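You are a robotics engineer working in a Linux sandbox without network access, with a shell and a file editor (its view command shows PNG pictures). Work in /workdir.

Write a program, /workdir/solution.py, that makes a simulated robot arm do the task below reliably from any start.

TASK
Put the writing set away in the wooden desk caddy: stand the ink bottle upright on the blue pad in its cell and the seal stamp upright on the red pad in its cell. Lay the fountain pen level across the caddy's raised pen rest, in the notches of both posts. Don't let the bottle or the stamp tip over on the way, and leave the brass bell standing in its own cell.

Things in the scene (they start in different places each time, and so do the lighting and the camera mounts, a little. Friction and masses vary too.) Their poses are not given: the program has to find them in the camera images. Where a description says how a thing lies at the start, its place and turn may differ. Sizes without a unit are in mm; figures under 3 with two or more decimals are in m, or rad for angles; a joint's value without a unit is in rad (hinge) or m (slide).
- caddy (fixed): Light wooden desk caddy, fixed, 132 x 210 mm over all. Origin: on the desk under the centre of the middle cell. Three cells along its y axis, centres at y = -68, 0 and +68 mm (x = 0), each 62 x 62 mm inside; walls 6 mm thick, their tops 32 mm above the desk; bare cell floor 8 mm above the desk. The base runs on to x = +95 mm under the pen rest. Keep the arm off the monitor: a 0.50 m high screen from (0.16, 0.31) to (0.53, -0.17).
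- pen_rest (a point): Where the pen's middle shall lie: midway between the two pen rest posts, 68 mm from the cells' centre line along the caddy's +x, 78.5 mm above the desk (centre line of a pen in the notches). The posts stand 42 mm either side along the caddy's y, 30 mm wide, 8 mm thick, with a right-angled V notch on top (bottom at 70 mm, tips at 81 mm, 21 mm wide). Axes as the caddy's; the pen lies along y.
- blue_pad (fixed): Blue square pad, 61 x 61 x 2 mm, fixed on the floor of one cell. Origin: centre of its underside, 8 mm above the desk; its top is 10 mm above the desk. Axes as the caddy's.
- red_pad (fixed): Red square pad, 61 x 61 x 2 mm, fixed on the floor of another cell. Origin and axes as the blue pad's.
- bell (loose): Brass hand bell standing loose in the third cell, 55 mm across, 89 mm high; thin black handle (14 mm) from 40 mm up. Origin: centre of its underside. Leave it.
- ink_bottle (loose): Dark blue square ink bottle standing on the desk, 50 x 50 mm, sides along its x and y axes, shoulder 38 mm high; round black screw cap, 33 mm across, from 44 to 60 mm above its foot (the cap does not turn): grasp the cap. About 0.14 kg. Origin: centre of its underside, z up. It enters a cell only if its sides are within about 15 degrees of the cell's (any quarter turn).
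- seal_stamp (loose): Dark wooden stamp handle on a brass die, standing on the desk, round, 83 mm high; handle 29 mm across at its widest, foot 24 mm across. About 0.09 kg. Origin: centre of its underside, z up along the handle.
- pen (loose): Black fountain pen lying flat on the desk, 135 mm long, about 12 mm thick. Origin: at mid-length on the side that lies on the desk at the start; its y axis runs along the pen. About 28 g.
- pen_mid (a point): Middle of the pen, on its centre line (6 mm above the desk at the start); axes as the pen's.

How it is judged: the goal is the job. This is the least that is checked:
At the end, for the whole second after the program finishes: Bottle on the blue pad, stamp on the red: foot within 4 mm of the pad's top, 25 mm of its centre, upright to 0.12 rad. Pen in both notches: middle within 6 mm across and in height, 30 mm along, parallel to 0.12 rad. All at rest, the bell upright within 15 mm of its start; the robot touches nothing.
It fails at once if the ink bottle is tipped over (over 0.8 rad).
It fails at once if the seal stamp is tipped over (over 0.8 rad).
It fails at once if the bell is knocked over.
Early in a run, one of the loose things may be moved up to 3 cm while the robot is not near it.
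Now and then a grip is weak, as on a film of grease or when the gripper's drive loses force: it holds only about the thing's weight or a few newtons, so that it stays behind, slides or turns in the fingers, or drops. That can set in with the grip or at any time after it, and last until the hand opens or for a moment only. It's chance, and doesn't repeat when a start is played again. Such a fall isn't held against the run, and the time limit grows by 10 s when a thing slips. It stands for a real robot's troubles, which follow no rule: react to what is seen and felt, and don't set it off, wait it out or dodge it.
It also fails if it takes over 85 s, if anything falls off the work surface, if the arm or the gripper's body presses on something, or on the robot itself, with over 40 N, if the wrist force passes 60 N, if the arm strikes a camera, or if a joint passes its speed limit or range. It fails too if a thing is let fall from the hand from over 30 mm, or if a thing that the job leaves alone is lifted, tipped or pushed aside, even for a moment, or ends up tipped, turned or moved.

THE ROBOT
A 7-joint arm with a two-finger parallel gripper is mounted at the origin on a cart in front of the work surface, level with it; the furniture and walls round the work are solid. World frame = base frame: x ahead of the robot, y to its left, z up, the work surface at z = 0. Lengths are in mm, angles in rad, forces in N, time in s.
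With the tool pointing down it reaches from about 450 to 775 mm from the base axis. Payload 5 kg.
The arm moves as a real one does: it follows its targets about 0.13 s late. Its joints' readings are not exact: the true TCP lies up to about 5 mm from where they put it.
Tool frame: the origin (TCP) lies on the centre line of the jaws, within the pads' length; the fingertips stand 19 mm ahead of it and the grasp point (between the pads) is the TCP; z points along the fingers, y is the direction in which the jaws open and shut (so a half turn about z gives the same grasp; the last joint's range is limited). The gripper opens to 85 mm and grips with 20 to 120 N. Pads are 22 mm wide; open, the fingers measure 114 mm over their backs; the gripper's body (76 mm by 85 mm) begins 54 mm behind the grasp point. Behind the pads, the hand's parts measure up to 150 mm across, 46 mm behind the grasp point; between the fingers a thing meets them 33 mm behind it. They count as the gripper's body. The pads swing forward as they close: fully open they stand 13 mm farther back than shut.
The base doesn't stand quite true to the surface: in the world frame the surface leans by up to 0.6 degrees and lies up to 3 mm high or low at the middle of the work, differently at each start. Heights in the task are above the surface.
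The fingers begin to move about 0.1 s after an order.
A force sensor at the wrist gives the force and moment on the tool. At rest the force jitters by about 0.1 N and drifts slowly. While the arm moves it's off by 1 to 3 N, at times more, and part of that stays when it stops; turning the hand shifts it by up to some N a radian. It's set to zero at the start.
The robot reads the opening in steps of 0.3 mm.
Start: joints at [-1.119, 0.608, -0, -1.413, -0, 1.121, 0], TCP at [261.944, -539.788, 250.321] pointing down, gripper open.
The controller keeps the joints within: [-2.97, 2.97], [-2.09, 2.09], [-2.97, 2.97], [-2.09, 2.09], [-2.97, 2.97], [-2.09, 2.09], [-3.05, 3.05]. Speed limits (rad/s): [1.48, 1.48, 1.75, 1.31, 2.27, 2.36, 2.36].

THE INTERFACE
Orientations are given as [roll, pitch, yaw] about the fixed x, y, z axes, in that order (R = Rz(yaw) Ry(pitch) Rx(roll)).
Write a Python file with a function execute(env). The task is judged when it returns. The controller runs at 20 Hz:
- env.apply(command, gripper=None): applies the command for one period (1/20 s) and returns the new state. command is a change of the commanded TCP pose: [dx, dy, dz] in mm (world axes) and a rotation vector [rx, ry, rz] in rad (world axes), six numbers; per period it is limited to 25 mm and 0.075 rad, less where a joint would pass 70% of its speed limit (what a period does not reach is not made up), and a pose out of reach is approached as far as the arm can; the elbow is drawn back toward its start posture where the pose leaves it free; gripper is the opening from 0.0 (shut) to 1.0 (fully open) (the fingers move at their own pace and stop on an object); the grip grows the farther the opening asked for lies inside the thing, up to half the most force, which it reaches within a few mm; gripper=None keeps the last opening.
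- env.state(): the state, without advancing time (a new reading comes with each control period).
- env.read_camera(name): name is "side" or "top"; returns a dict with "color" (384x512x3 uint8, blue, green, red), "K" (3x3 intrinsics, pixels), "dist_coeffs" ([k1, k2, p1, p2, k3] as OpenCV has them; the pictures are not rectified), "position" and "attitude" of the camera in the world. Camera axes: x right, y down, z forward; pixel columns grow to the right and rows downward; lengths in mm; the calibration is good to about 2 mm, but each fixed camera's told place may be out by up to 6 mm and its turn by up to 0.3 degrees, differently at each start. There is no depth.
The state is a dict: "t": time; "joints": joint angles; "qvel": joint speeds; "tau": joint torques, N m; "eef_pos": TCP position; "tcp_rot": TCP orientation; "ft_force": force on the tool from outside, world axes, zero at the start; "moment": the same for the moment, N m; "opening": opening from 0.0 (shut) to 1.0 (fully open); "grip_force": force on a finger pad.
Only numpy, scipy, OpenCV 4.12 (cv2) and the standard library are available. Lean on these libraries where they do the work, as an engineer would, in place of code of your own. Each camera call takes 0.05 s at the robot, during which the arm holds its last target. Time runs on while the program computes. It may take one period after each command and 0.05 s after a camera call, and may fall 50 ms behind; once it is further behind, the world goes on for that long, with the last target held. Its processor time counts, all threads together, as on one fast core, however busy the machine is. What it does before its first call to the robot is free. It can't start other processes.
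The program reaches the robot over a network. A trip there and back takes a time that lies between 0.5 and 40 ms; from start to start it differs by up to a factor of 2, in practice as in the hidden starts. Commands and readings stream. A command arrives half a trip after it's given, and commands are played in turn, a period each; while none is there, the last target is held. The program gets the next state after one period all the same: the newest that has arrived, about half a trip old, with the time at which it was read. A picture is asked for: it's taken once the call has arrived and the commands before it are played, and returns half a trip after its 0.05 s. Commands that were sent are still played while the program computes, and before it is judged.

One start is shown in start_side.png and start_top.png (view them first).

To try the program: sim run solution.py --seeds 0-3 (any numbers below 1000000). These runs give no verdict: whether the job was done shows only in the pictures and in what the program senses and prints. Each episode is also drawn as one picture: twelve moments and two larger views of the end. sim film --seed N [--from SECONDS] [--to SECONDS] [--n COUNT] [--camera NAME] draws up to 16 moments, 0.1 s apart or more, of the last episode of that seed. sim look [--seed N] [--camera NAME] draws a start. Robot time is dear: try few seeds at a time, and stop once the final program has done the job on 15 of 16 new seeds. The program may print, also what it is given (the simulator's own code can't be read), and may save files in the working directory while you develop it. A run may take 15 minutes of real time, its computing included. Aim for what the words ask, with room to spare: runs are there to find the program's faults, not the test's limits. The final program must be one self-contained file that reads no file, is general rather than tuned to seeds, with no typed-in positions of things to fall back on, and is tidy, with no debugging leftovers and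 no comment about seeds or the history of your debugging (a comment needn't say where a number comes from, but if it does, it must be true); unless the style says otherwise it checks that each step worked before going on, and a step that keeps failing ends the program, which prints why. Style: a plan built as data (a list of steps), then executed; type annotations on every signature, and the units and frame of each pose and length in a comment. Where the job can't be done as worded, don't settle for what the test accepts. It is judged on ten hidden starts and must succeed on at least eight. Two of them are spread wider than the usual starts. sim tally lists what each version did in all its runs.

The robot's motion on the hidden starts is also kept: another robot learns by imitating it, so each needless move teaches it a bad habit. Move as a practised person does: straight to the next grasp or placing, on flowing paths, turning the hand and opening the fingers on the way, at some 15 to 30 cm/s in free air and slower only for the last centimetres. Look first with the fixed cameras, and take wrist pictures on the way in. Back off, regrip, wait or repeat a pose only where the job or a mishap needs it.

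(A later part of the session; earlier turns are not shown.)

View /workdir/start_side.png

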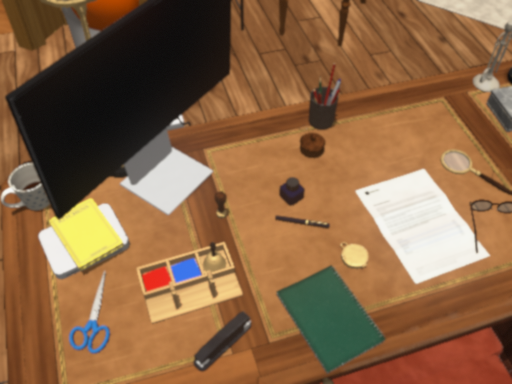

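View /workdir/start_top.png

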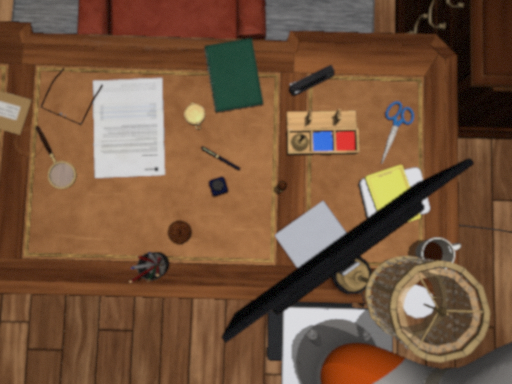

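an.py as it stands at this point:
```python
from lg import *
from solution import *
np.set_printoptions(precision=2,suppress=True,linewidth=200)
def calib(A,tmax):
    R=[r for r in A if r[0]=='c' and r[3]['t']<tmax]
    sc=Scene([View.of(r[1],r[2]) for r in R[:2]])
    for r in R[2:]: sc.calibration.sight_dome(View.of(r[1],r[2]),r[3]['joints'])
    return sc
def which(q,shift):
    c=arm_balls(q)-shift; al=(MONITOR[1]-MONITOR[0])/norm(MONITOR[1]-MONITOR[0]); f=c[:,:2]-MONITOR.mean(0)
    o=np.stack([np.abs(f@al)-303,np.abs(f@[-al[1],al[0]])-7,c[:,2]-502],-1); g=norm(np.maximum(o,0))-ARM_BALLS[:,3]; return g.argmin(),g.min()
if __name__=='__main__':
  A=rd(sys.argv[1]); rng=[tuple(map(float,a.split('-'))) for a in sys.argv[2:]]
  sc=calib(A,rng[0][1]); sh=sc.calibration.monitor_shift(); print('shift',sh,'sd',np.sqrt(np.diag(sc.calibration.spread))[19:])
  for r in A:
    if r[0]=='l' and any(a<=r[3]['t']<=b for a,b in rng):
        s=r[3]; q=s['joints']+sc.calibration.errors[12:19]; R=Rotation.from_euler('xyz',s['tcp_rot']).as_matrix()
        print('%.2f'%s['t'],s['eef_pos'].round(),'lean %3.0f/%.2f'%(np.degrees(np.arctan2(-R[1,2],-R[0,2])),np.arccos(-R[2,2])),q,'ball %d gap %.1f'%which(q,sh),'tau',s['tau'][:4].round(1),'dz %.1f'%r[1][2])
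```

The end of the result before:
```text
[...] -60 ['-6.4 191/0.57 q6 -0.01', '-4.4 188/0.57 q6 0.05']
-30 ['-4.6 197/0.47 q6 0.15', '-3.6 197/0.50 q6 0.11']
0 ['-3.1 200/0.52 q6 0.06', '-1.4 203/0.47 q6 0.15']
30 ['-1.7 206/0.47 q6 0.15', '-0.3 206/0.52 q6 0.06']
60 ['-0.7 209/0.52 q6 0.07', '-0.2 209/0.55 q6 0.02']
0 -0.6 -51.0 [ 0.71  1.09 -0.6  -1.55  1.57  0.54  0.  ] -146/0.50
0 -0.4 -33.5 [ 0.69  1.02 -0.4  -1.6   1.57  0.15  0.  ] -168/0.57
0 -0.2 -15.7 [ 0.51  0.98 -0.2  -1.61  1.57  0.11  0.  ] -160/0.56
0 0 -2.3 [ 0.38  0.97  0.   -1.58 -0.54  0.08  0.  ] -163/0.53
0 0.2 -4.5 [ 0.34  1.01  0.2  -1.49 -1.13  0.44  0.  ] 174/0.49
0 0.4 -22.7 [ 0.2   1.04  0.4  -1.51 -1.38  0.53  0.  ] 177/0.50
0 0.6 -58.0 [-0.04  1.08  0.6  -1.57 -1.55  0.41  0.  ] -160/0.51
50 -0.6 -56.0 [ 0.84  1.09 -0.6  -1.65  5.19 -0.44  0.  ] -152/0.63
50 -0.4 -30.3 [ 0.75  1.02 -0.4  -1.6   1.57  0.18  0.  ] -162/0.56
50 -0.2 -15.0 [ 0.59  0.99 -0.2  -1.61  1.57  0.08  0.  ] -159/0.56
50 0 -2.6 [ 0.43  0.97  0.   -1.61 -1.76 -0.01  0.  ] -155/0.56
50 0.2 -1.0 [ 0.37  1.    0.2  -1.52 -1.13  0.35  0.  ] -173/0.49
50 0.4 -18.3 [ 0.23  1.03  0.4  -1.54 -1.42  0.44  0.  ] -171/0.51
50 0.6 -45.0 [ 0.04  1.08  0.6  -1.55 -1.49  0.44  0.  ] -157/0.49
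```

```bash
cd /workdir && cat > x20.py <<'EOF'
from an import *
import cv2
A=rd('r108794'); sc=calib(A,6.6); R=[r for r in A if r[0]=='c'][2:4]; V=[View.of(r[1],r[2]) for r in R]
class E:
    def state(_): return R[0][3]
rb=Robot(E()); rb.calibration=sc.calibration; pl,yaw=sc.pose(BOTTLE); ims=[]
for v in V:
    hid=np.vstack([rb.hiders(),sc.balls(BOTTLE,walls=False)[3:]])
    print(look_near(v,BOTTLE,sc.calibration.apparent(v,pl),[yaw],hid,3))
    ims.append(cv2.resize(cv2.getRectSubPix(v.image,(90,90),tuple(map(float,v.project(pl+[0,0,30])))),None,fx=5,fy=5,interpolation=cv2.INTER_CUBIC))
print(sc.search(BOTTLE,V,rb.hiders()),sc.pose(BOTTLE),pl,yaw)
cv2.imwrite('pics/b.png',np.hstack(ims).clip(0,255).astype(np.uint8))
EOF
OMP_NUM_THREADS=1 python3 x20.py
```

View /workdir/pics/b.png

```text
Sighting(camera='top', centre=array([ 350.33,  247.38, 1511.09]), point=array([397.14, 379.63,   0.  ]), yaw=np.float64(0.6829218139032092), weight=array([[  1.73,  -0.01,  10.15],
       [ -0.01,   1.11,   6.56],
       [ 10.15,   6.56, 708.8 ]]), support=0.8260869565217391, visible=0.46, bluer=0.5973248896391495)
Sighting(camera='side', centre=array([1289.38,   17.18, 1133.99]), point=array([395.89, 377.48,   0.  ]), yaw=np.float64(0.8182050100210867), weight=array([[  1.61,   0.5 ,  -4.33],
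       [  0.5 ,   2.38,   5.22],
       [ -4.33,   5.22, 643.62]]), support=0.608066715253492, visible=0.8656716417910447, bluer=0.48080139324582855)
True (array([394.05, 382.79,   0.  ]), np.float64(0.7530215797157396)) [394.9  382.68   0.  ] 0.7214842851269364
```

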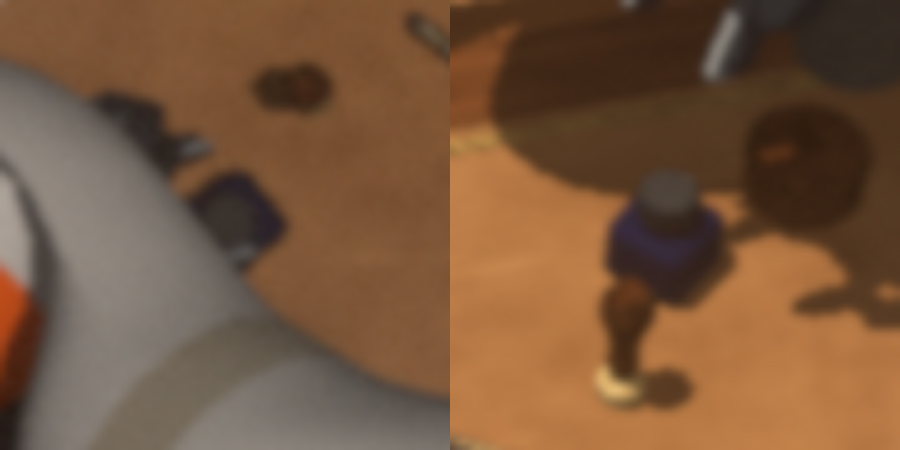

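```bash
cd /workdir && ls src && wc -l src/* && cat src/0* src/1* 2>/dev/null | head -700
```

```bash
cd /workdir && cat dev_tail.txt; cat x19.py; sim tally | tail -30
```

```text
a_head.py
b_arm.py
c_see.py
d_things.py
e_cal.py
f_scene.py
g_plan.py
h_robot.py
i_job.py
   56 src/a_head.py
  123 src/b_arm.py
  161 src/c_see.py
  154 src/d_things.py
  143 src/e_cal.py
  142 src/f_scene.py
  378 src/g_plan.py
  178 src/h_robot.py
  285 src/i_job.py
 1620 total
```

```text


# ---- development wrapper
import pickle, time
np.set_printoptions(precision=1, suppress=True, linewidth=200)
class _Env:
    def __init__(s, env): s.e = env; s.f = None; s.buf = []
    def put(s, r):
        s.buf.append(r)
        if s.f:
            for r in s.buf: pickle.dump(r, s.f)
            s.buf = []; s.f.flush()
    def state(s): return s.e.state()
    def apply(s, c, g=None):
        st = s.e.apply(c, g); s.put(('l', c, g, st)); return st
    def read_camera(s, n):
        c = s.e.read_camera(n)
        if not s.f:
            name = 'r%d' % (int(abs(c['position'].sum()) * 1000) % 1000000); s.f = open('runs/%s.pkl' % name, 'wb'); print('log', name)
        s.put(('c', n, c, s.e.state())); return c
def _lean(R): return '%3.0f/%.2f' % (np.degrees(np.arctan2(-R[1, 2], -R[0, 2])), np.arccos(-R[2, 2]))
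def _wrap(name):
    f = getattr(Job, name)
    def g(self, *a, **k):
        n = len(self.robot.states); t = self.robot.read('t'); self.robot.env.put(('m', name, t))
        try: return f(self, *a, **k)
        finally:
            r = self.robot; S = r.states[n - 1:]; T = self.transfer
            if name in ('choose', 'adapt') and T: print('%5.1f %s cost %.1f gaps %.0f %.0f %.0f pick %s put %s h' % (t, T.kind.name if T.stows else 'FETCH', T.cost, *T.gaps, _lean(T.pick_rot), _lean(T.put_rot)), T.heights.round(), self.scene.pose(T.kind)[0][:2].round(), self.scene.home(T.kind)[0][:2].round())
            elif name in ('reach','carry','set_back','sidestep','find','withdraw') or max(norm(s['ft_force']) for s in S) > 20:
                q = np.array([s['joints'] for s in S]) + r.calibration.errors[12:19]; so, sh = arm_gaps(q, r.calibration.monitor_shift())
                print('%5.1f   %-8s gap %.1f/%.1f F %.0f open %.1f grip %.0f q6 %.2f' % (r.read('t'), name, so.min(), so[-1], max(norm(s['ft_force']) for s in S), r.opening(), min(s['grip_force'] for s in S), q[:, 5].min()), *_notes); _notes.clear()
    setattr(Job, name, g); _new[f] = g
_new = {}; _notes = []
for _n in ('choose', 'adapt', 'reach', 'grip', 'carry', 'release', 'find', 'set_back', 'sidestep', 'withdraw'): _wrap(_n)
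TRANSFER = tuple(_new[f] for f in TRANSFER); REMEDIES = {k: tuple(_new[f] for f in v) for k, v in REMEDIES.items()}
_land = Robot.land
def _l(self, track, *a, **k):
    o = _land(self, track, *a, **k)
    if o != 'arrived' or a[3]: _notes.append('%s %.1f %s' % (o, self.target()[2] - a[1][2], self.touch[1] if o == 'touched' else ''))
    return o
Robot.land = _l
_ah = Scene.at_home
def _a(self, kind, views, hiders):
    r = _ah(self, kind, views, hiders); _notes.append(r); return r
Scene.at_home = _a
_track = Scene.track
def _tr(self, kind, *a):
    m = _track(self, kind, *a)
    if m != 0: print('        track', kind.name, m and round(m, 1))
    return m
Scene.track = _tr
_td = Calibration.touched_desk
def _t(self, q, tip):
    _notes.append('desk %.1f' % (tip[2] - ((self.desk_rows(tip) - self.arm_rows(q, tip)) @ self.errors)[2])); _td(self, q, tip)
Calibration.touched_desk = _t
_execute = execute
def execute(env): _execute(_Env(env))
from an import *
import solution as S
side,pit=[a.ravel() for a in np.meshgrid(np.radians(np.arange(110,260,3)),np.arange(0.1,1.25,.025))]
Rs=hand_rot(side,0,pit); sh=np.array([.66,1.12,-.35])
A=rd('r119692'); sc=calib(A,19); pl,yaw=sc.pose(PEN); print(pl,yaw)
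def gaps(J):
    c=arm_balls(J)-sh; al=(MONITOR[1]-MONITOR[0])/norm(MONITOR[1]-MONITOR[0]); f=c[...,:2]-MONITOR.mean(0)
    o=np.stack([np.abs(f@al)-303,np.abs(f@[-al[1],al[0]])-7,c[...,2]-502],-1); return norm(np.maximum(o,0))-ARM_BALLS[:,3]
for along in (-60,-30,0,30,60):
    P=sc.lifted(pl)+along*turn('z',yaw)[:,1]+6*UP-Rs[:,:,2]*18.5
    J0=settled_joints(P,Rs); o=[]
    for bonus in (0,3):
        g=gaps(J0); g[:,9:15]+=bonus; g=g.min(1); g[(pit>.65)]=-99; i=g.argmax(); o.append('%.1f %.0f/%.2f q6 %.2f'%(g[i],np.degrees(side[i]),pit[i],J0[i,5]))
    print(along,o)
# free swivel: closed form elbow circle
from scipy.optimize import minimize
for along in (0,50):
  spot=sc.lifted(pl)+along*turn('z',yaw)[:,1]+6*UP
  for q3 in (-.6,-.4,-.2,0,.2,.4,.6):
    best=None
    def f(x):
        q=np.array([x[0],x[1],q3,x[2],x[3],x[4],0]); o,r=link_frames(q); tip=o[6]+r[6][:,2]*(199.4+18.5)
        return q,tip
    r=minimize(lambda x:-x[5],[.37-.6*q3,.97,-1.5,0,.3,0],constraints=[dict(type='eq',fun=lambda x:f(x)[1]-spot),dict(type='ineq',fun=lambda x:gaps(f(x)[0])-x[5])],method='SLSQP',options=dict(maxiter=200))
    q=f(r.x)[0]; z=link_frames(q)[1][6][:,2]; print(along,q3,'%.1f'%r.x[5],q,'%.0f/%.2f'%(np.degrees(np.arctan2(-z[1],-z[0])),np.arccos(-z[2])))
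versions 1-8: 22 runs
version 9, e4.py: 1 runs, on seeds 1; peak wrist force 2 N, highest fall 0 mm, largest shift of a thing to be left alone 0 mm
version 10, e4.py: 1 runs, on seeds 1; peak wrist force 3 N, highest fall 0 mm, largest shift of a thing to be left alone 0 mm
version 11, e5.py: 10 runs, on seeds 16-25; peak wrist force 2 N, highest fall 0 mm, largest shift of a thing to be left alone 0 mm
version 12, dev.py: 1 runs, on seeds 8; peak wrist force 40 N, highest fall 0 mm, largest shift of a thing to be left alone 0 mm
version 13, dev.py: 4 runs, on seeds 0-3; peak wrist force 18 N, highest fall 1 mm, largest shift of a thing to be left alone 0 mm
version 14, dev.py: 4 runs, on seeds 4,9,14-15; peak wrist force 23 N, highest fall 0 mm, largest shift of a thing to be left alone 0 mm
version 15, dev.py: 4 runs, on seeds 7,9,14-15; peak wrist force 37 N, highest fall 7 mm, largest shift of a thing to be left alone 0 mm
version 16, dev.py: 8 runs, on seeds 5-6,10-13,15-16; peak wrist force 25 N, highest fall 1 mm, largest shift of a thing to be left alone 0 mm
version 17, inj.py: 3 runs, on seeds 14-15,17; peak wrist force 25 N, highest fall 4 mm, largest shift of a thing to be left alone 0 mm
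version 18, dev.py: 8 runs, on seeds 100-107; peak wrist force 28 N, highest fall 3 mm, largest shift of a thing to be left alone 0 mm
version 19, solution.py as it stands: 16 runs, on seeds 200-215; peak wrist force 31 N, highest fall 4 mm, largest shift of a thing to be left alone 0 mm
version 20, dev.py: 3 runs, on seeds 209-210,212; peak wrist force 24 N, highest fall 2 mm, largest shift of a thing to be left alone 0 mm
```

```bash
cd /workdir && cat src/a_head.py src/b_arm.py src/f_scene.py
```

```bash
cd /workdir && cat src/g_plan.py
```

```bash
cd /workdir && cat src/h_robot.py src/i_job.py
```

```bash
cd /workdir && cat src/d_things.py src/e_cal.py; cat an.py x17.py
```

```text
"""Put the ink bottle, the seal stamp and the fountain pen away in the desk caddy.

Units: mm, rad, s, N.  Poses are in the world (= robot base) frame unless a comment says otherwise.

The arm has to reach over the monitor, and with the hand upright it would lie on the monitor's top
edge at most places on the desk.  So each transfer is planned with a leaning hand, against a model
of the arm and of its controller.  The things are found by fitting their outlines in both cameras,
and the cameras are tied to the arm by watching the orange dome on its wrist.  Each thing is lowered
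until it is felt to rest; only where the monitor stops the arm first is it let go a little above that.
"""
from __future__ import annotations

from dataclasses import dataclass, replace
from typing import Any, Callable

import cv2
import numpy as np
from scipy.ndimage import gaussian_filter1d
from scipy.spatial.transform import Rotation

Array = np.ndarray
cv2.setNumThreads(1)
UP = np.array([0.0, 0.0, 1.0])


class StepFailed(Exception):
    """A step did not work; the message says why."""


def turn(axis: str, angle: Array | float) -> Array:
    """Rotation matrices (..., 3, 3) by `angle` [rad] about the x, y or z axis."""
    i = "xyz".index(axis)
    j, k = (i + 1) % 3, (i + 2) % 3
    rot = np.zeros(np.shape(angle) + (3, 3))
    rot[..., i, i] = 1.0
    rot[..., j, j] = rot[..., k, k] = np.cos(angle)
    rot[..., k, j] = np.sin(angle)
    rot[..., j, k] = -rot[..., k, j]
    return rot


def wrap(angle: Array | float, period: float = 2 * np.pi) -> Array:
    """`angle` [rad] brought within half a `period` of zero."""
    return (angle + period / 2) % period - period / 2


def norm(vectors: Array) -> Array:
    """Lengths along the last axis."""
    return np.sqrt(np.einsum("...i,...i->...", vectors, vectors))


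def turned(rots: Array, vectors: Array) -> Array:
    """`vectors` (..., 3), each turned by its rotation (..., 3, 3)."""
    return np.einsum("...ij,...j->...i", rots, vectors)


# ------------------------------------------------------------------------------------------------
# The arm and its surroundings
# ------------------------------------------------------------------------------------------------
PERIOD = 0.05  # s
LINKS = (157.5, 202.5, 204.5, 215.5, 184.5, 215.5, 81.0)  # mm from joint to joint
FLANGE_TO_TCP = 199.4  # mm


def link_frames(joints: Array) -> tuple[Array, Array]:
    """Origins (..., 7, 3) [mm] and rotations (..., 7, 3, 3) of the links for joints (..., 7)."""
    swings = turn("y", joints * [0, 1, 0, -1, 0, 1, 0])
    rots = turn("z", joints * [1, 0, 1, 0, 1, 0, 1]) @ swings
    for i in range(1, 7):
        rots[..., i, :, :] = rots[..., i - 1, :, :] @ rots[..., i, :, :]
    steps = np.zeros(joints.shape + (3,))
    steps[..., 0, 2] = LINKS[0]
    steps[..., 1:, :] = rots[..., :-1, :, 2] * np.array(LINKS[1:])[:, None]
    return np.cumsum(steps, axis=-2), rots


def joint_axes(rots: Array) -> Array:
    """Unit axes (..., 7, 3) of the joints, from the links' rotations."""
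    axes = rots[..., 2].copy()
    axes[..., 1::2, :] = rots[..., 1::2, :, 1] * np.array([1, -1, 1])[:, None]
    return axes


# Balls that fill the arm: link, sideways and lengthwise place in the link's frame, radius [mm].
ARM_BALLS = np.array([
    (1, 20, 130, 62), (2, 0, 35, 68), (2, 23, 85, 59), (2, 35, 105, 57), (2, 48, 125, 55), (2, 52, 150, 56),
    (2, 56, 175, 59), (2, 45, 215, 68), (2, 0, 215, 68), (3, -46, 10, 70), (3, -52, 60, 58), (3, -43, 90, 59),
    (3, -34, 120, 60), (3, -17, 150, 64), (3, 0, 184, 69), (4, 0, 20, 68), (4, 0, 48, 64), (4, -20, 90, 50),
    (4, -45, 150, 45), (4, -55, 215, 52), (5, 15, -15, 72), (6, 0, 10, 54), (6, 0, 70, 42), (6, 0, 120, 42)])
MONITOR = np.array([[157.6, 308.2], [521.3, -176.7]])  # mm: ends of the top edge's middle line, as measured
MONITOR_TOP, MONITOR_HALF_THICKNESS = 502.0, 7.0  # mm
# The desk lamp behind the monitor [mm]: the top of its stem, with the room it needs, and its shade.
LAMP, LAMP_STEM_RADIUS, LAMP_SHADE_RADIUS, LAMP_TOP = np.array([248.0, -44.0, 505.0]), 40.0, 80.0, 690.0
ELBOW_PULL = 0.53 * np.array([0, 0, 1, 0, 1, 0, 0])  # 1/s: the controller draws these joints back to zero
TOOL_DOWN = np.diag([1.0, -1.0, -1.0])


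def arm_balls(joints: Array) -> Array:
    """Centres (..., n, 3) [mm] of ARM_BALLS."""
    origins, rots = link_frames(joints)
    links = ARM_BALLS[:, 0]
    return origins[..., links, :] + np.einsum("...nij,nj->...ni", rots[..., links, :, :][..., 1:], ARM_BALLS[:, 1:3])


def arm_gaps(joints: Array, shift: Array) -> tuple[Array, Array]:
    """Gaps (...) [mm] from the arm to the monitor or the lamp's stem, and to the lamp's shade, with
    these `shift` [mm] from their usual places."""
    centres = arm_balls(joints) - shift
    length = norm(MONITOR[1] - MONITOR[0])
    along = (MONITOR[1] - MONITOR[0]) / length
    flat = centres[..., :2] - MONITOR.mean(axis=0)
    outside = np.stack([np.abs(flat @ along) - length / 2,
                        np.abs(flat @ [-along[1], along[0]]) - MONITOR_HALF_THICKNESS,
                        centres[..., 2] - MONITOR_TOP], axis=-1)
    solid = np.minimum(norm(np.maximum(outside, 0)), norm(centres - LAMP) - LAMP_STEM_RADIUS)
    aside, above = norm(centres[..., :2] - LAMP[:2]) - LAMP_SHADE_RADIUS, centres[..., 2] - LAMP_TOP
    shade = np.hypot(np.maximum(aside, 0), np.maximum(above, 0))
    return (solid - ARM_BALLS[:, 3]).min(axis=-1), (shade - ARM_BALLS[:, 3]).min(axis=-1)


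def follow(joints: Array, points: Array, rots: Array, seconds: Array | float) -> Array:
    """Joints (n, 7) after one controller step of `seconds` toward TCP poses (`points` [mm], `rots`)."""
    origins, links = link_frames(joints)
    tcp = origins[:, 6] + links[:, 6, :, 2] * FLANGE_TO_TCP
    axes = joint_axes(links)
    jacobian = np.concatenate([np.cross(axes, tcp[:, None] - origins) / 1000, axes], axis=2)  # (n, 7, 6), m
    miss = rots @ (links[:, 6] * [-1, -1, 1]).swapaxes(1, 2)
    twist = np.concatenate([(points - tcp) / 1000, (miss - miss.swapaxes(1, 2))[:, [2, 0, 1], [1, 2, 0]] / 2], axis=1)
    pull = -joints * ELBOW_PULL * np.reshape(seconds, (-1, 1))
    rest = twist - np.einsum("nj,nji->ni", pull, jacobian)
    change = jacobian @ np.linalg.solve(jacobian.swapaxes(1, 2) @ jacobian + 1e-5 * np.eye(6), rest[..., None])
    return joints + np.clip(pull + change[..., 0], -0.4, 0.4)


def settled_joints(points: Array, rots: Array) -> Array:
    """Joints (n, 7) that the arm settles to at TCP poses (`points` [mm], `rots`)."""
    wrist = points - rots[:, :, 2] * (FLANGE_TO_TCP + LINKS[6]) - (LINKS[0] + LINKS[1]) * UP
    upper, fore, span = LINKS[2] + LINKS[3], LINKS[4] + LINKS[5], np.minimum(norm(wrist), 810)
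    joints = np.zeros((len(points), 7))
    joints[:, 0] = np.arctan2(wrist[:, 1], wrist[:, 0])
    joints[:, 1] = np.arccos(wrist[:, 2] / span) - np.arccos((upper ** 2 + span ** 2 - fore ** 2) / (2 * upper * span))
    joints[:, 3] = -np.arccos((span ** 2 - upper ** 2 - fore ** 2) / (2 * upper * fore))
    hand = link_frames(joints)[1][:, 4].swapaxes(1, 2) @ (rots * [-1, -1, 1])
    joints[:, 4] = np.arctan2(hand[:, 1, 2], hand[:, 0, 2])
    joints[:, 5] = np.arccos(hand[:, 2, 2])
    joints[:, 6] = np.arctan2(hand[:, 2, 1], -hand[:, 2, 0])
    for seconds in (2.0, 2.0, 2.0, 0.0):
        joints = follow(joints, points, rots, seconds)
    return joints


def pad_setback(opening: Array | float) -> Array:
    """How far [mm] the pads stand behind their shut place at an `opening` [mm]."""
    return 57.3 - np.sqrt(57.5 ** 2 - (opening / 2 - 5.5) ** 2)


def hand_gap(points: Array, rots: Array, opening: float, balls: Array) -> Array:
    """Least gap (...) [mm] between the hand at TCP poses (`points` [mm], `rots`), `opening` mm open, and `balls`."""
    half, back = opening / 2, pad_setback(opening)
    boxes = np.array([  # tool frame [mm]: half width in x, range in |y|, range in z
        (11, half, half + 8, -19 - back, 19 - back),  # pads
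        (14, half, half + 16, -36 - back, -4 - back),  # outer joints of the fingers
        (20, 0, half + 33, -60, -24 - back),  # linkage
        (15, 0, 72, -100, -52),  # drive links
        (38, 0, 43, -160, -54),  # body
        (75, 0, 75, -360, -160)])  # wrist
    local = np.einsum("...mi,...ij->...mj", balls[:, :3] - points[..., None, :], rots)[..., None, :]
    x, y, z = np.abs(local[..., 0]), np.abs(local[..., 1]), local[..., 2]
    squares = (np.maximum(x - boxes[:, 0], 0) ** 2 + (y - np.clip(y, boxes[:, 1], boxes[:, 2])) ** 2
               + (z - np.clip(z, boxes[:, 3], boxes[:, 4])) ** 2)
    return (np.sqrt(squares.min(axis=-1)) - balls[:, 3]).min(axis=-1)


def hand_rot(yaw: Array | float, roll: Array | float, pitch: Array | float) -> Array:
    """Tool rotations (..., 3, 3) for a yaw about z, a roll about the level axis across the jaws and a
    pitch about the jaws' axis [rad]; all zero points straight down with the jaws along y."""
    return turn("z", yaw) @ turn("x", roll) @ turn("y", pitch) @ TOOL_DOWN


# ------------------------------------------------------------------------------------------------
# What is known of the scene
# ------------------------------------------------------------------------------------------------
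KINDS = (BOTTLE, STAMP, PEN)
# Fixed clutter that stands high enough to matter (pencil cup, wooden pot): centre and radius [mm].
CLUTTER = np.array([[283, 552, 50, 50], [283, 552, 130, 55], [362, 472, 18, 42.0]])
# The monitor's rim, which would otherwise be taken for a pen: centre and radius [mm].
MONITOR_RIM = np.array([[*(MONITOR[0] + share * (MONITOR[1] - MONITOR[0])), z, 32.0]
                        for share in np.linspace(0, 1, 14) for z in np.linspace(120, MONITOR_TOP, 10)
                        if share in (0, 1) or z in (120, MONITOR_TOP)])
STRAY = 160.0  # mm: farthest that a dropped thing is looked for from the line between its place and its home
CLEARLY_SEEN = 0.62  # least support of a sighting that is believed on its own


class Scene:
    """The caddy and the loose things.  A place is x, y and the height above the desk [mm];
    a point is in the world frame."""

    def __init__(self, views: list[View]) -> None:
        self.calibration = Calibration()
        self.caddy, self.cells = find_caddy(views)
        self.calibration.tie(self.caddy)
        self.sightings: dict[str, list[Sighting]] = {}
        self.assumed: dict[str, tuple[Array, float]] = {}  # place and yaw [rad] at which the hand has left a thing
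        self.stowed: set[str] = set()
        for view in views:
            self.calibration.sight_monitor(view)
        for kind in KINDS:
            if not self.search(kind, views, NO_BALLS):
                raise StepFailed(f"the {kind.name} is not to be seen")
            self.calibration.tie(self.sightings[kind.name])

    def lifted(self, place: Array) -> Array:
        """The point [mm] of a place."""
        return place + self.calibration.desk_height(place) * UP

    def caddy_pose(self) -> tuple[Array, float]:
        """The caddy's place [mm] and yaw [rad]."""
        return self.calibration.locate(self.caddy, 0.0)

    def pose(self, kind: Kind) -> tuple[Array, float]:
        """A thing's place [mm] and yaw [rad]."""
        return self.assumed.get(kind.name) or self.calibration.locate(self.sightings[kind.name], kind.symmetry)

    def home(self, kind: Kind) -> tuple[Array, float]:
        """The place [mm] and yaw [rad] at which a thing is put away."""
        place, yaw = self.caddy_pose()
        spot = PEN_REST - PEN_RADIUS * UP if kind is PEN else np.array(
            [0.0, self.cells["blue" if kind is BOTTLE else "red"], PAD_TOP])
        return place + turn("z", yaw) @ spot, yaw

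    def stow(self, kind: Kind) -> None:
        """Note that a thing has been put away."""
        self.assumed[kind.name] = self.home(kind)
        self.stowed.add(kind.name)

    def relocate(self, kind: Kind, sightings: list[Sighting]) -> None:
        """Note where a thing is seen on the desk."""
        self.sightings[kind.name] = sightings
        self.assumed.pop(kind.name, None)
        self.stowed.discard(kind.name)

    def balls(self, without: Kind | None = None, walls: bool = True) -> Array:
        """The room (n, 4) [mm] taken by everything on the desk but one thing."""
        place, yaw = self.caddy_pose()
        rim = [[x, y, WALL_TOP - 6, 6] for x in (-34, 34) for y in np.linspace(-102, 102, 10)]  # caddy frame
        rim += [[x, y, WALL_TOP - 6, 6] for x in (-11, 11) for y in (-102, -34, 34, 102)]
        fixed = np.vstack([caddy_balls(self.cells["bell"])] + [rim] * walls)
        groups = [CLUTTER, placed(fixed, self.lifted(place), turn("z", yaw))]
        for kind in KINDS:
            if kind is not without and kind.name in self.sightings:
                place, yaw = self.pose(kind)
                groups.append(placed(kind.balls, self.lifted(place), turn("z", yaw)))
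        return np.vstack(groups)

    def search(self, kind: Kind, views: list[View], hiders: Array) -> bool:
        """Look for a thing all over the desk, outside the caddy; `hiders` (n, 4) [mm] block the view."""
        (caddy, caddy_yaw), hiders = self.caddy_pose(), np.vstack([hiders, MONITOR_RIM])
        way = np.linspace(self.pose(kind)[0], self.home(kind)[0], 12) if kind.name in self.sightings else None
        found = []
        for view in views:
            if any(score > CLEARLY_SEEN and len(seen) == len(views) for score, seen in found):
                break
            for spot, yaw in candidates(view, kind, 5):
                local = (spot - caddy) @ turn("z", caddy_yaw)  # mm, caddy frame
                in_caddy = -47 < local[0] < 105 and abs(local[1]) < 115
                if in_caddy or (way is not None and norm((way - spot)[:, :2]).min() > STRAY):
                    continue
                first = look_near(view, kind, spot, [yaw], hiders, 6)
                if not first or first.support < 0.45:
                    continue
                place, _ = self.calibration.locate([first], kind.symmetry)
                seen = [first if other is view else
                        look_near(other, kind, self.calibration.apparent(other, place), [first.yaw], hiders, 6)
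                        for other in views]
                seen = [one for one in seen if one and one.visible > 0.4]
                if seen:
                    found.append((sum(one.support for one in seen) / (len(seen) + 0.25), seen))
        score, seen = max(found, key=lambda entry: entry[0], default=(0.0, []))
        if score < 0.52:
            return False
        self.relocate(kind, [one for one in seen if one.support > 0.5])
        return True

    def at_home(self, kind: Kind, views: list[View], hiders: Array) -> bool | None:
        """Whether a thing is seen where it is put away, darker than any shadow on the caddy; None if that is hidden."""
        home, yaw = self.home(kind)
        spots = kind.balls[kind.balls[:, 2] > (20 if kind is STAMP else 0), :3]
        span = (-8, -4, 0, 4, 8) if kind is STAMP else (-4, 0, 4)  # mm
        verdicts = []
        for view in views:
            middle, dark = self.calibration.apparent(view, home), 0.56 * np.median(view.image[::8, ::8, 2])
            for points in (middle + (spots + [x, y, 0]) @ turn("z", yaw).T for x in span for y in span):
                shown = view.shows(points, hiders)
                if shown.mean() > 0.5:
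                    verdicts.append(np.mean(view.colours(view.project(points[shown])[None]).max(axis=2) < dark) > 0.55)
        return any(verdicts) if verdicts else None

    def track(self, kind: Kind, views: list[View], hiders: Array, doubt: float = 0.0) -> float | None:
        """Look for a thing near its last pose: how far [mm] it has moved, or None if it is not seen.  To be believed
        somewhere else, it needs `doubt` more support than usual."""
        place, yaw = self.pose(kind)
        hiders = np.vstack([hiders, self.balls(kind, walls=False)[len(CLUTTER):]])
        turns = {BOTTLE.name: 0.26 * np.arange(-3, 3), PEN.name: 0.13 * np.arange(-4, 5)}.get(kind.name, np.zeros(1))
        for radius, yaws, least in ((3, [yaw], CLEARLY_SEEN + 0.1), (42, yaw + turns, CLEARLY_SEEN + doubt)):
            seen = [look_near(view, kind, self.calibration.apparent(view, place), list(yaws), hiders, radius)
                    for view in views]
            seen = sorted((one for one in seen if one and one.visible > 0.5 and one.support > least),
                          key=lambda one: -one.support * one.visible)
            if seen:
                break
        else:
            return None
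        best, best_yaw = self.calibration.locate(seen[:1], kind.symmetry)
        shift = (best - place) @ turn("z", yaw) * [1, 0.4 if kind is PEN else 1, 1]  # a pen's ends show poorly
        moved = norm(shift) + 15 * abs(wrap(best_yaw - yaw, kind.symmetry or 2 * np.pi))
        if moved < 4 and kind.name not in self.assumed:
            return 0.0
        self.relocate(kind, [one for one in seen if norm(self.calibration.locate([one], kind.symmetry)[0] - best) < 5])
        return float(moved)
```

```text
# ------------------------------------------------------------------------------------------------
# Planning
# ------------------------------------------------------------------------------------------------
FREE_SPEED, COLUMN_SPEED, TURN_SPEED = 270.0, 150.0, 1.25  # mm/s in free air, mm/s up and down, rad/s
CREEP_SPEED, TOUCH_SPEED = 15.0, 9.0  # mm/s where something may be met, and where it is expected
JOINT_SPEEDS = 0.58 * np.array([1.48, 1.48, 1.75, 1.31, 2.27, 2.36, 2.36])  # rad/s that a route may ask for
# TCP points [mm] that take the arm from its start over the lamp and the monitor.
OVER_THE_LAMP = np.array([[275.0, -420, 430], [370, -245, 570], [410, -80, 625], [410, 150, 595], [375, 310, 460]])
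LOOK_RISE = 60.0  # mm above the clear height from which the side camera sees under the hand
ROOMY_GAP = 7.0  # mm between arm and monitor with which a way is good enough
RELEASE = 12.0  # mm by which the jaws are opened beyond a thing to let it go
DWELL = 0.9  # s that the arm stands at either end of a transfer


@dataclass(frozen=True)
class Handling:
    """How a thing is handled; lengths in mm."""
    grip_height: float  # of the gripped spot above the thing's origin
    width: float  # there
    opening: float  # of the jaws on the way in
    radius: float  # that it sweeps about the gripped spot
    creep: float  # last stretch of putting it down, which is taken slowly
    slack: float  # most that it may be felt to rest above its place, having slid in the jaws
    drop: float  # most that it is let down by when the arm would otherwise meet the monitor


HANDLING = {BOTTLE.name: Handling(52.0, 33.0, 52.0, 35.0, 25.0, 15.0, 19.0),
            STAMP.name: Handling(68.5, 29.0, 48.0, 16.0, 17.0, 19.0, 5.0),
            PEN.name: Handling(PEN_RADIUS, 12.0, 28.0, 95.0, 10.0, 7.0, 7.0)}


@dataclass
class Routes:
    """A batch of n routes of the TCP: straight legs between k nodes, while the hand turns about one axis."""
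    nodes: Array  # (n, k, 3) mm
    progress: Array  # (n, k) share of the turn done at each node
    rot: Array  # (n, 3, 3) at the start
    spin: Array  # (n, 3) whole turn, as a rotation vector [rad]
    speeds: Array  # (k - 1,) mm/s

    def rots(self, progress: Array) -> Array:
        """The hand's rotations (m, n, 3, 3) at `progress` (m, n)."""
        turns = Rotation.from_rotvec((self.spin * progress[..., None]).reshape(-1, 3))
        return turns.as_matrix().reshape(*progress.shape, 3, 3) @ self.rot


@dataclass
class Trial:
    """What a batch of routes does to the arm."""
    joints: Array  # (n, 7) rad, at the end
    seconds: Array  # (n, k - 1) per leg
    way_gap: Array  # (n,) mm between arm and monitor on the way, less a margin
    end_gap: Array  # (n,) mm on the way down and at the end
    cost: Array  # (n,) of everything but those two gaps


def travel(start: Array, start_rot: Array, goal: Array, goal_rot: Array, balls: Array, hang: float,
           radius: float, arch: Array, creep: float, rise: Array | float) -> Routes:
    """Routes from TCP poses (n) to TCP poses (n): up, across in an `arch` (n,) [mm], and straight down.
    Whatever hangs `hang` [mm] below the TCP, within `radius` [mm] of it, clears the `balls`.  The last
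    `creep` mm are slow; the way down starts `rise` (n,) [mm] higher than it must."""
    via = OVER_THE_LAMP if start[0, 1] < OVER_THE_LAMP[0, 1] else np.zeros((0, 3))
    first = np.broadcast_to(via[-1], start.shape) if len(via) else start
    shares = np.linspace(0, 1, 17)
    line = first[:, None] + shares[:, None] * (goal - first)[:, None]
    near = norm(line[:, :, None, :2] - balls[:, :2]) < radius + balls[:, 3] + 12
    clear = np.where(near, balls[:, 2] + balls[:, 3], 0).max(axis=2) + hang + 14
    spin = Rotation.from_matrix(goal_rot @ start_rot.swapaxes(1, 2)).as_rotvec()
    arch = arch * np.minimum((norm((goal - first)[:, :2]) + 150 * norm(spin)) / 150, 1)
    leave = np.maximum(clear[:, :5].max(axis=1), first[:, 2])
    arrive = np.maximum(clear[:, 12:].max(axis=1), goal[:, 2] + creep) + rise
    middles = [np.maximum(np.maximum(clear[:, part].max(axis=1), np.minimum(leave, arrive)) + arch,
                          leave + share * (arrive - leave) + np.minimum(arch, 15))
               for part, share in ((slice(4, 11), 0.25), (slice(6, 13), 0.75))]
    heights = [leave, *middles, arrive, goal[:, 2] + creep, goal[:, 2]]
    across = [np.column_stack([line[:, i, :2], z]) for i, z in zip((0, 4, 12, 16, 16, 16), heights)]
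    nodes = np.stack([start] + [np.broadcast_to(point, start.shape) for point in via[:-1]] + across, axis=1)
    speeds = np.array([FREE_SPEED if len(via) else COLUMN_SPEED] + [FREE_SPEED] * (nodes.shape[1] - 4)
                      + [COLUMN_SPEED, CREEP_SPEED])
    turning = (norm(np.diff(nodes[..., :3 if len(via) else 2], axis=1)) + 1e-6) * (speeds == FREE_SPEED)
    progress = np.cumsum(np.pad(turning, ((0, 0), (1, 0))), axis=1) / turning.sum(axis=1, keepdims=True)
    return Routes(nodes, progress, start_rot, spin, speeds)


def risk(gap: Array, scale: float) -> Array:
    """Cost of a `gap` [mm]; it grows e-fold with each `scale` mm less, and linearly once it is a collision."""
    excess = 2 - gap / scale
    return 2 * np.exp(np.minimum(excess, 3.5)) * (1 + np.maximum(excess - 3.5, 0))


def posture_cost(joints: Array, shade_gap: Array) -> Array:
    """Cost of postures (..., 7) near a singularity, a joint's limit or the lamp's shade (`shade_gap` [mm])."""
    return (40 * np.maximum(0.25 - joints[..., 5], 0) + 200 * np.maximum(joints[..., 3] + 0.55, 0)
            + 300 * np.maximum(np.abs(joints) - [2.8, 2.0, 2.8, 2.05, 2.8, 2.05, 2.85], 0).sum(axis=-1)
            + 0.06 * np.maximum(8 - shade_gap, 0))


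def try_out(routes: Routes, joints: Array, shift: Array, balls: Array, opening: float, stride: float) -> Trial:
    """Play routes on the model of the controller, from `joints` (n, 7), the jaws `opening` mm open;
    `shift` [mm] is the monitor's, `balls` are what the hand must miss, and the samples are `stride` mm apart."""
    legs, turns = np.diff(routes.nodes, axis=1), np.diff(routes.progress, axis=1)
    angles = turns * norm(routes.spin)[:, None]
    seconds = np.maximum(norm(legs) / routes.speeds, angles / TURN_SPEED)
    counts = (np.maximum(norm(legs), 230 * angles).max(axis=0) / stride).astype(int) + 1
    leg = np.repeat(np.arange(len(counts)), counts)
    share = np.concatenate([np.arange(1, count + 1) / count for count in counts])
    points = (routes.nodes[:, leg] + share[:, None] * legs[:, leg]).swapaxes(0, 1)  # (samples, n, 3)
    progress = (routes.progress[:, leg] + share * turns[:, leg]).T
    rots = routes.rots(progress)
    postures = [joints]
    for sample, k in enumerate(leg):
        postures.append(follow(postures[-1], points[sample], rots[sample], seconds[:, k] / counts[k]))
        needed = counts[k] * (np.abs(postures[-1] - postures[-2]) / JOINT_SPEEDS).max(axis=1)
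        seconds[:, k] = np.maximum(seconds[:, k], needed)
    postures.append(follow(follow(postures[-1], points[-1], rots[-1], DWELL), points[-1], rots[-1], 0.0))
    postures = np.array(postures[1:])
    solid, shade = arm_gaps(postures, shift)
    inner = np.minimum(progress, 1 - progress)
    margins = 6 * np.minimum(5 * inner, 1)  # for the corners, which are cut when a route is played
    low = (points[..., 2].min(axis=1) < 230) & (leg > 0)
    hand = (hand_gap(points[low], rots[low], opening, balls) - margins[low]).min(axis=0, initial=99)
    cost = posture_cost(postures, shade).max(axis=0) + risk(hand, 3.0) + 0.6 * seconds.sum(axis=1)
    way_gap = np.where(inner > 0.001, solid[:-1] - margins, 99).min(axis=0)
    end_gap = np.minimum(np.where(progress > 0.999, solid[:-1], 99).min(axis=0), solid[-1])
    return Trial(postures[-1], seconds, way_gap, end_gap, cost)


def fingertip_drop(rot: Array, opening: Array | float) -> Array:
    """How far [mm] the lowest fingertip corner is below the TCP, the jaws `opening` mm open."""
    down = -rot[..., 2, :]
    return (11 * np.abs(down[..., 0]) + (opening / 2 + 7) * np.abs(down[..., 1])
            + (19 - pad_setback(opening)) * down[..., 2])


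def held_at(rot: Array, width: float, depth: Array | float, bias: float) -> Array:
    """The gripped spot in the tool frame (..., 3) [mm], if the fingertips reach `depth` [mm] below it.
    In a leaning hand it lies up to `bias` [mm] toward the pads' lower edge."""
    down = -rot[..., 2, :]
    x = bias * np.clip(down[..., 0] / 0.3, -1, 1)
    return np.stack([x, 0 * x, (fingertip_drop(rot, width) - depth - x * down[..., 0]) / down[..., 2]], axis=-1)


@dataclass
class Ways:
    """A batch of n ways to move a thing; spots are where the gripped spot is [mm]."""
    pick_spot: Array  # (n, 3)
    pick_rot: Array  # (n, 3, 3)
    put_spot: Array  # (n, 3)
    put_rot: Array  # (n, 3, 3)
    held: Array  # (n, 3) the gripped spot in the tool frame
    opening: Array  # (n,) mm on the way in
    cost: Array  # (n,) of the grasp itself

    def pick(self) -> Array:
        """TCP points (n, 3) [mm] at picking up."""
        return self.pick_spot - turned(self.pick_rot, self.held)

    def put(self) -> Array:
        """TCP points (n, 3) [mm] at putting down."""
        return self.put_spot - turned(self.put_rot, self.held)


@dataclass
class Menu:
    """A family of ways to move a thing: the range of each setting, and the ways (n) for settings (n each)."""
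    kind: Kind
    ranges: list[tuple[float, float]]
    ways: Callable[..., Ways]
    stows: bool = True  # False: the thing is only fetched nearer


@dataclass
class Transfer:
    """The way chosen to move a thing; lengths in mm, world axes."""
    kind: Kind
    stows: bool
    pick_offset: Array  # of the gripped spot from the thing's origin
    pick_rot: Array
    put_offset: Array  # of the gripped spot, when put down, from the thing's home
    put_rot: Array
    held: Array  # the gripped spot in the tool frame
    opening: float
    heights: Array  # arch and rise on the way in, arch while carrying, drop at the end
    gaps: tuple[float, float, float]  # foreseen between arm and monitor: on the way, at picking up, at putting down
    cost: float
    code: Array  # see Chooser


def bottle_menu(scene: Scene) -> Menu:
    """The cap is gripped from any side, deep if there is room; the bottle goes in by any quarter turn."""
    (place, yaw), (home, home_yaw), handling = scene.pose(BOTTLE), scene.home(BOTTLE), HANDLING[BOTTLE.name]
    grip, goal = (scene.lifted(spot) + handling.grip_height * UP for spot in (place, home))

    def ways(side: Array, pitch: Array, quarters: Array, depth: Array) -> Ways:
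        pick_rot = hand_rot(side - (home_yaw - yaw) - np.floor(quarters) * np.pi / 2, 0, pitch)
        ones = np.ones(len(side))
        return Ways(np.outer(ones, grip), pick_rot, np.outer(ones, goal), hand_rot(side, 0, pitch),
                    held_at(pick_rot, handling.width, depth, 4.0), handling.opening * ones,
                    3 * pitch ** 2 + 0.6 * (8 - depth))

    return Menu(BOTTLE, [(0.3, 3.6), (-0.1, 0.58), (0, 3.999), (2, 8)], ways)


def stamp_menu(scene: Scene) -> Menu:
    """The knob is gripped from any side, deep if there is room; the stamp may stand a little off the pad's middle."""
    place, (home, home_yaw), handling = scene.pose(STAMP)[0], scene.home(STAMP), HANDLING[STAMP.name]
    grip, goal = (scene.lifted(spot) + handling.grip_height * UP for spot in (place, home))

    def ways(side: Array, pitch: Array, swing: Array, depth: Array, aside: Array) -> Ways:
        pick_rot, ones, aside = hand_rot(side - swing, 0, pitch), np.ones(len(side)), np.maximum(aside, 0)
        return Ways(np.outer(ones, grip), pick_rot, goal + np.outer(aside, turn("z", home_yaw) @ [-0.5, 1, 0]),
                    hand_rot(side, 0, pitch), held_at(pick_rot, handling.width, depth, 4.0), handling.opening * ones,
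                    3 * pitch ** 2 + 0.012 * (20 - depth) ** 2 + 0.15 * aside)

    return Menu(STAMP, [(0.3, 3.6), (-0.1, 0.58), (-2.4, 2.4), (10, 20), (-6, 10)], ways)


def pen_menu(scene: Scene) -> Menu:
    """The pen is gripped square, within the posts' span; the hand may lean along it and roll about it."""
    (place, yaw), (home, home_yaw), handling = scene.pose(PEN), scene.home(PEN), HANDLING[PEN.name]
    grip, goal = (scene.lifted(spot) + PEN_RADIUS * UP for spot in (place, home))
    home_yaw = wrap(home_yaw, np.pi)

    def ways(pitch: Array, along: Array, roll: Array, put_roll: Array, ends: Array) -> Ways:
        pick_yaw = yaw + np.floor(ends) * np.pi
        pick_rot = hand_rot(pick_yaw + np.pi / 2, roll, pitch)
        return Ways(grip + along[:, None] * turn("z", pick_yaw)[..., 1], pick_rot,
                    goal + np.outer(along, turn("z", home_yaw)[:, 1]), hand_rot(home_yaw + np.pi / 2, put_roll, pitch),
                    held_at(pick_rot, handling.width, PEN_RADIUS - 0.6, 7.0), np.full(len(roll), handling.opening),
                    3 * (pitch ** 2 + put_roll ** 2) + 120 * np.abs(roll) ** 3 + 0.004 * along ** 2)

    return Menu(PEN, [(-0.4, 0.55), (-21, 21), (-0.3, 0.3), (-0.5, 0.4), (0, 1.999)], ways)


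def fetch_menu(scene: Scene) -> Menu:
    """A pen that lies too far out is first taken near an end and laid nearer; the jaws may meet it askew and
    turn it."""
    (place, yaw), handling, balls = scene.pose(PEN), HANDLING[PEN.name], scene.balls(PEN)
    grip = scene.lifted(place) + PEN_RADIUS * UP

    def ways(pitch: Array, along: Array, roll: Array, askew: Array, swing: Array, reach: Array, bearing: Array,
             ends: Array) -> Ways:
        pick_yaw = yaw + np.floor(ends) * np.pi
        pick_rot = hand_rot(pick_yaw + np.pi / 2 + askew, roll, pitch)
        middle = np.column_stack([reach * np.cos(bearing), reach * np.sin(bearing), np.full(len(reach), grip[2])])
        lie = turn("z", pick_yaw + askew + swing)[..., 1]
        pen = middle[:, None] + np.linspace(-65, 65, 6)[:, None] * lie[:, None]
        room = (norm(pen[:, :, None] - balls[:, :3]) - balls[:, 3]).min(axis=(1, 2))
        return Ways(grip + along[:, None] * turn("z", pick_yaw)[..., 1], pick_rot, middle + along[:, None] * lie,
                    turn("z", swing) @ pick_rot, held_at(pick_rot, handling.width, PEN_RADIUS - 0.6, 4.0),
                    (handling.opening - 2 + 30 * np.abs(np.sin(askew))) / np.cos(askew),
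                    4 * askew ** 2 + 120 * np.abs(roll) ** 3 + 20 * np.abs(askew * roll) + 2 * pitch ** 2
                    + risk(room - 20, 8.0) + 0.03 * np.abs(reach - 600) + 3 * lie[:, 1] ** 2)

    return Menu(PEN, [(-0.1, 0.6), (-50, 50), (-0.3, 0.3), (-0.7, 0.7), (-0.7, 0.7), (570, 650), (0.35, 0.8),
                      (0, 1.999)], ways, stows=False)


MENUS = {BOTTLE.name: bottle_menu, STAMP.name: stamp_menu, PEN.name: pen_menu}


def reach_routes(start: Array, start_rot: Array, goal: Array, goal_rot: Array, balls: Array, opening: float,
                 arch: Array, rise: Array) -> Routes:
    """Routes of the empty hand, `opening` mm open, to grasps; see `travel`."""
    return travel(start, start_rot, goal, goal_rot, balls, 24.0, opening / 2 + 12, arch, 2.0, rise)


def carry_routes(start: Array, start_rot: Array, goal: Array, goal_rot: Array, balls: Array, kind: Kind,
                 held: Array, arch: Array) -> Routes:
    """Routes of the hand with a thing whose gripped spot is at `held` (n, 3) [mm, tool frame]; see `travel`."""
    handling = HANDLING[kind.name]
    hang = handling.grip_height - turned(start_rot, held)[:, 2].min()
    return travel(start, start_rot, goal, goal_rot, balls, hang, handling.radius, arch, handling.creep, 0.0)


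class Chooser:
    """Searches a menu for the best way, for the arm that stands at TCP pose (`point` [mm], `rot`) with `joints`.
    With `look` the hand comes down from where the side camera sees under it.

    A way is coded as numbers from 0 to 1: the menu's settings, then a half turn of the hand and four heights."""

    def __init__(self, scene: Scene, menu: Menu, point: Array, rot: Array, joints: Array, look: bool) -> None:
        self.scene, self.menu, self.start, self.look = scene, menu, (point, rot, joints), look
        self.handling, self.shift = HANDLING[menu.kind.name], scene.calibration.monitor_shift()
        self.everything, self.others = scene.balls(), scene.balls(menu.kind)
        self.tall = self.others[self.others[:, 2] + self.others[:, 3] > 45]
        self.random = np.random.default_rng(0)

    def decode(self, codes: Array) -> tuple[Ways, Array]:
        """The ways for codes (n, settings + 5), and their heights (n, 4) [mm] as in Transfer."""
        low, high = np.transpose(self.menu.ranges)
        ways = self.menu.ways(*(low + codes[:, :-5] * (high - low)).T)
        flip = turn("z", np.pi * (codes[:, -5] > 0.5))
        early = np.maximum(2 * codes[:, -1] - 1, 0) * self.menu.stows
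        heights = np.column_stack([codes[:, -4:-1] ** 2 * [220, 260, 140] + [15, LOOK_RISE * self.look, 15],
                                   early * self.handling.drop])
        return replace(ways, pick_rot=ways.pick_rot @ flip, put_rot=ways.put_rot @ flip, held=turned(flip, ways.held),
                       put_spot=ways.put_spot + np.outer(heights[:, 3], UP), cost=ways.cost + 7 * early), heights

    def standing_cost(self, codes: Array) -> Array:
        """A quick cost of each way, from the postures that the arm would settle to at its two ends."""
        ways, _ = self.decode(codes)
        cost = ways.cost + 0.5 * np.arccos(np.clip((ways.pick_rot[..., 1] * ways.put_rot[..., 1]).sum(axis=1), -1, 1))
        for points, rots, opening in ((ways.pick(), ways.pick_rot, ways.opening.mean()),
                                      (ways.put(), ways.put_rot, self.handling.width + RELEASE)):
            joints = settled_joints(points, rots) * [1, 1, 1, 1, 1, 1, 0]
            solid, shade = arm_gaps(joints, self.shift)
            near = self.others[norm(self.others[:, :2] - points[:, :2].mean(axis=0)) < 130]
            cost += (risk(solid, 7.0) + posture_cost(joints, shade)
                     + risk(hand_gap(points, rots, opening, np.vstack([CLUTTER, near])), 3.0))
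        return cost

    def moving_cost(self, codes: Array, stride: float) -> tuple[Array, Array]:
        """The cost of each way when played on the controller's model, `stride` mm at a time, and its gaps (n, 3)
        [mm] as in Transfer."""
        ways, heights = self.decode(codes)
        point, rot, joints = (np.repeat(value[None], len(codes), axis=0) for value in self.start)
        opening, pick = ways.opening.max(), ways.pick()
        inward = try_out(reach_routes(point, rot, pick, ways.pick_rot, self.everything, opening, *heights.T[:2]),
                         joints, self.shift, self.tall, opening, stride)
        carry = try_out(carry_routes(pick, ways.pick_rot, ways.put(), ways.put_rot, self.others, self.menu.kind,
                                     ways.held, heights[:, 2]),
                        inward.joints, self.shift, self.tall, self.handling.width + RELEASE, stride)
        gaps = np.column_stack([np.minimum(inward.way_gap, carry.way_gap), inward.end_gap, carry.end_gap])
        near = self.others[norm(self.others[:, :2] - pick[:, :2].mean(axis=0)) < 130]
        humps = heights[:, 2] + heights[:, :2].sum(axis=1) * (0.3 if self.look else 1.0)
        cost = (ways.cost + inward.cost + carry.cost + 0.016 * humps + risk(gaps[:, 0], 3.0)
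                + risk(gaps[:, 1], 4.0) + risk(gaps[:, 2], 4.0)
                + risk(hand_gap(pick, ways.pick_rot, opening, np.vstack([CLUTTER, near])), 3.0))
        return cost, gaps

    def varied(self, codes: Array, count: int, spread: float) -> Array:
        """`count` codes: those given, and copies of them with about half their numbers jittered."""
        copies = codes[np.arange(count - len(codes)) % len(codes)]
        jitter = self.random.normal(0, spread, copies.shape) * (self.random.random(copies.shape) < 0.6)
        jitter[:, -4:] *= 2.5
        return np.vstack([codes, np.clip(copies + jitter, 0, 1)])

    def fittest(self, codes: Array, cost: Array, keep: int, crowding: float) -> Array:
        """The `keep` cheapest codes.  To keep unlike ways in the running, each pays `crowding` for every cheaper
        one that turns the hand about as far."""
        order = np.argsort(cost)
        ways = self.decode(codes[order])[0]
        turns = np.round(Rotation.from_matrix(ways.put_rot @ ways.pick_rot.swapaxes(1, 2)).as_rotvec()[:, 2] / 0.8)
        ahead = np.tril(turns[:, None] == turns, -1).sum(axis=1)
        return codes[order[np.argsort(cost[order] + crowding * ahead)[:keep]]]

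    def best(self) -> Transfer:
        """Draw many ways, keep those that can be stood at, and refine them in play."""
        codes = self.random.random((700, len(self.menu.ranges) + 5))
        codes = self.varied(self.fittest(codes, self.standing_cost(codes), 50, 1.0), 300, 0.08)
        codes = np.tile(self.fittest(codes, self.standing_cost(codes), 45, 0.6), (2, 1))
        codes[:, -5] = np.repeat([0.0, 1.0], 45)
        codes[:, -4:-1] = self.random.random((90, 3)) * 0.7
        for keep, spread, crowding in ((14, 0.07, 4.0), (9, 0.05, 3.0), (6, 0.04, 2.0)):
            codes = self.varied(self.fittest(codes, self.moving_cost(codes, 75.0)[0], keep, crowding), 60, spread)
        return self.refined(self.varied(self.fittest(codes, self.moving_cost(codes, 75.0)[0], 5, 2.0), 40, 0.02))

    def adapted(self, way: Transfer) -> Transfer:
        """A way much like one that was chosen before the thing moved, for the hand that is now above it."""
        code = way.code.copy()
        code[-4:-2] = 0.0
        return self.refined(self.varied(code[None], 40, 0.02))

    def refined(self, codes: Array) -> Transfer:
        """The best of the codes when played in small strides, improved further as long as it is cramped."""
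        cost, gaps = self.moving_cost(codes, 30.0)
        for keep, spread in ((5, 0.06), (4, 0.05), (3, 0.035), (2, 0.025), (2, 0.015)):
            if gaps[cost.argmin()].min() > ROOMY_GAP:
                break
            codes = self.varied(self.fittest(codes, cost, keep, 1.0), 45, spread)
            cost, gaps = self.moving_cost(codes, 30.0)
        n, (ways, heights), scene, kind = cost.argmin(), self.decode(codes), self.scene, self.menu.kind
        return Transfer(kind, self.menu.stows, ways.pick_spot[n] - scene.lifted(scene.pose(kind)[0]), ways.pick_rot[n],
                        ways.put_spot[n] - heights[n, 3] * UP - scene.lifted(scene.home(kind)[0]), ways.put_rot[n],
                        ways.held[n], float(ways.opening[n]), heights[n], tuple(gaps[n]), float(cost[n]), codes[n])
```

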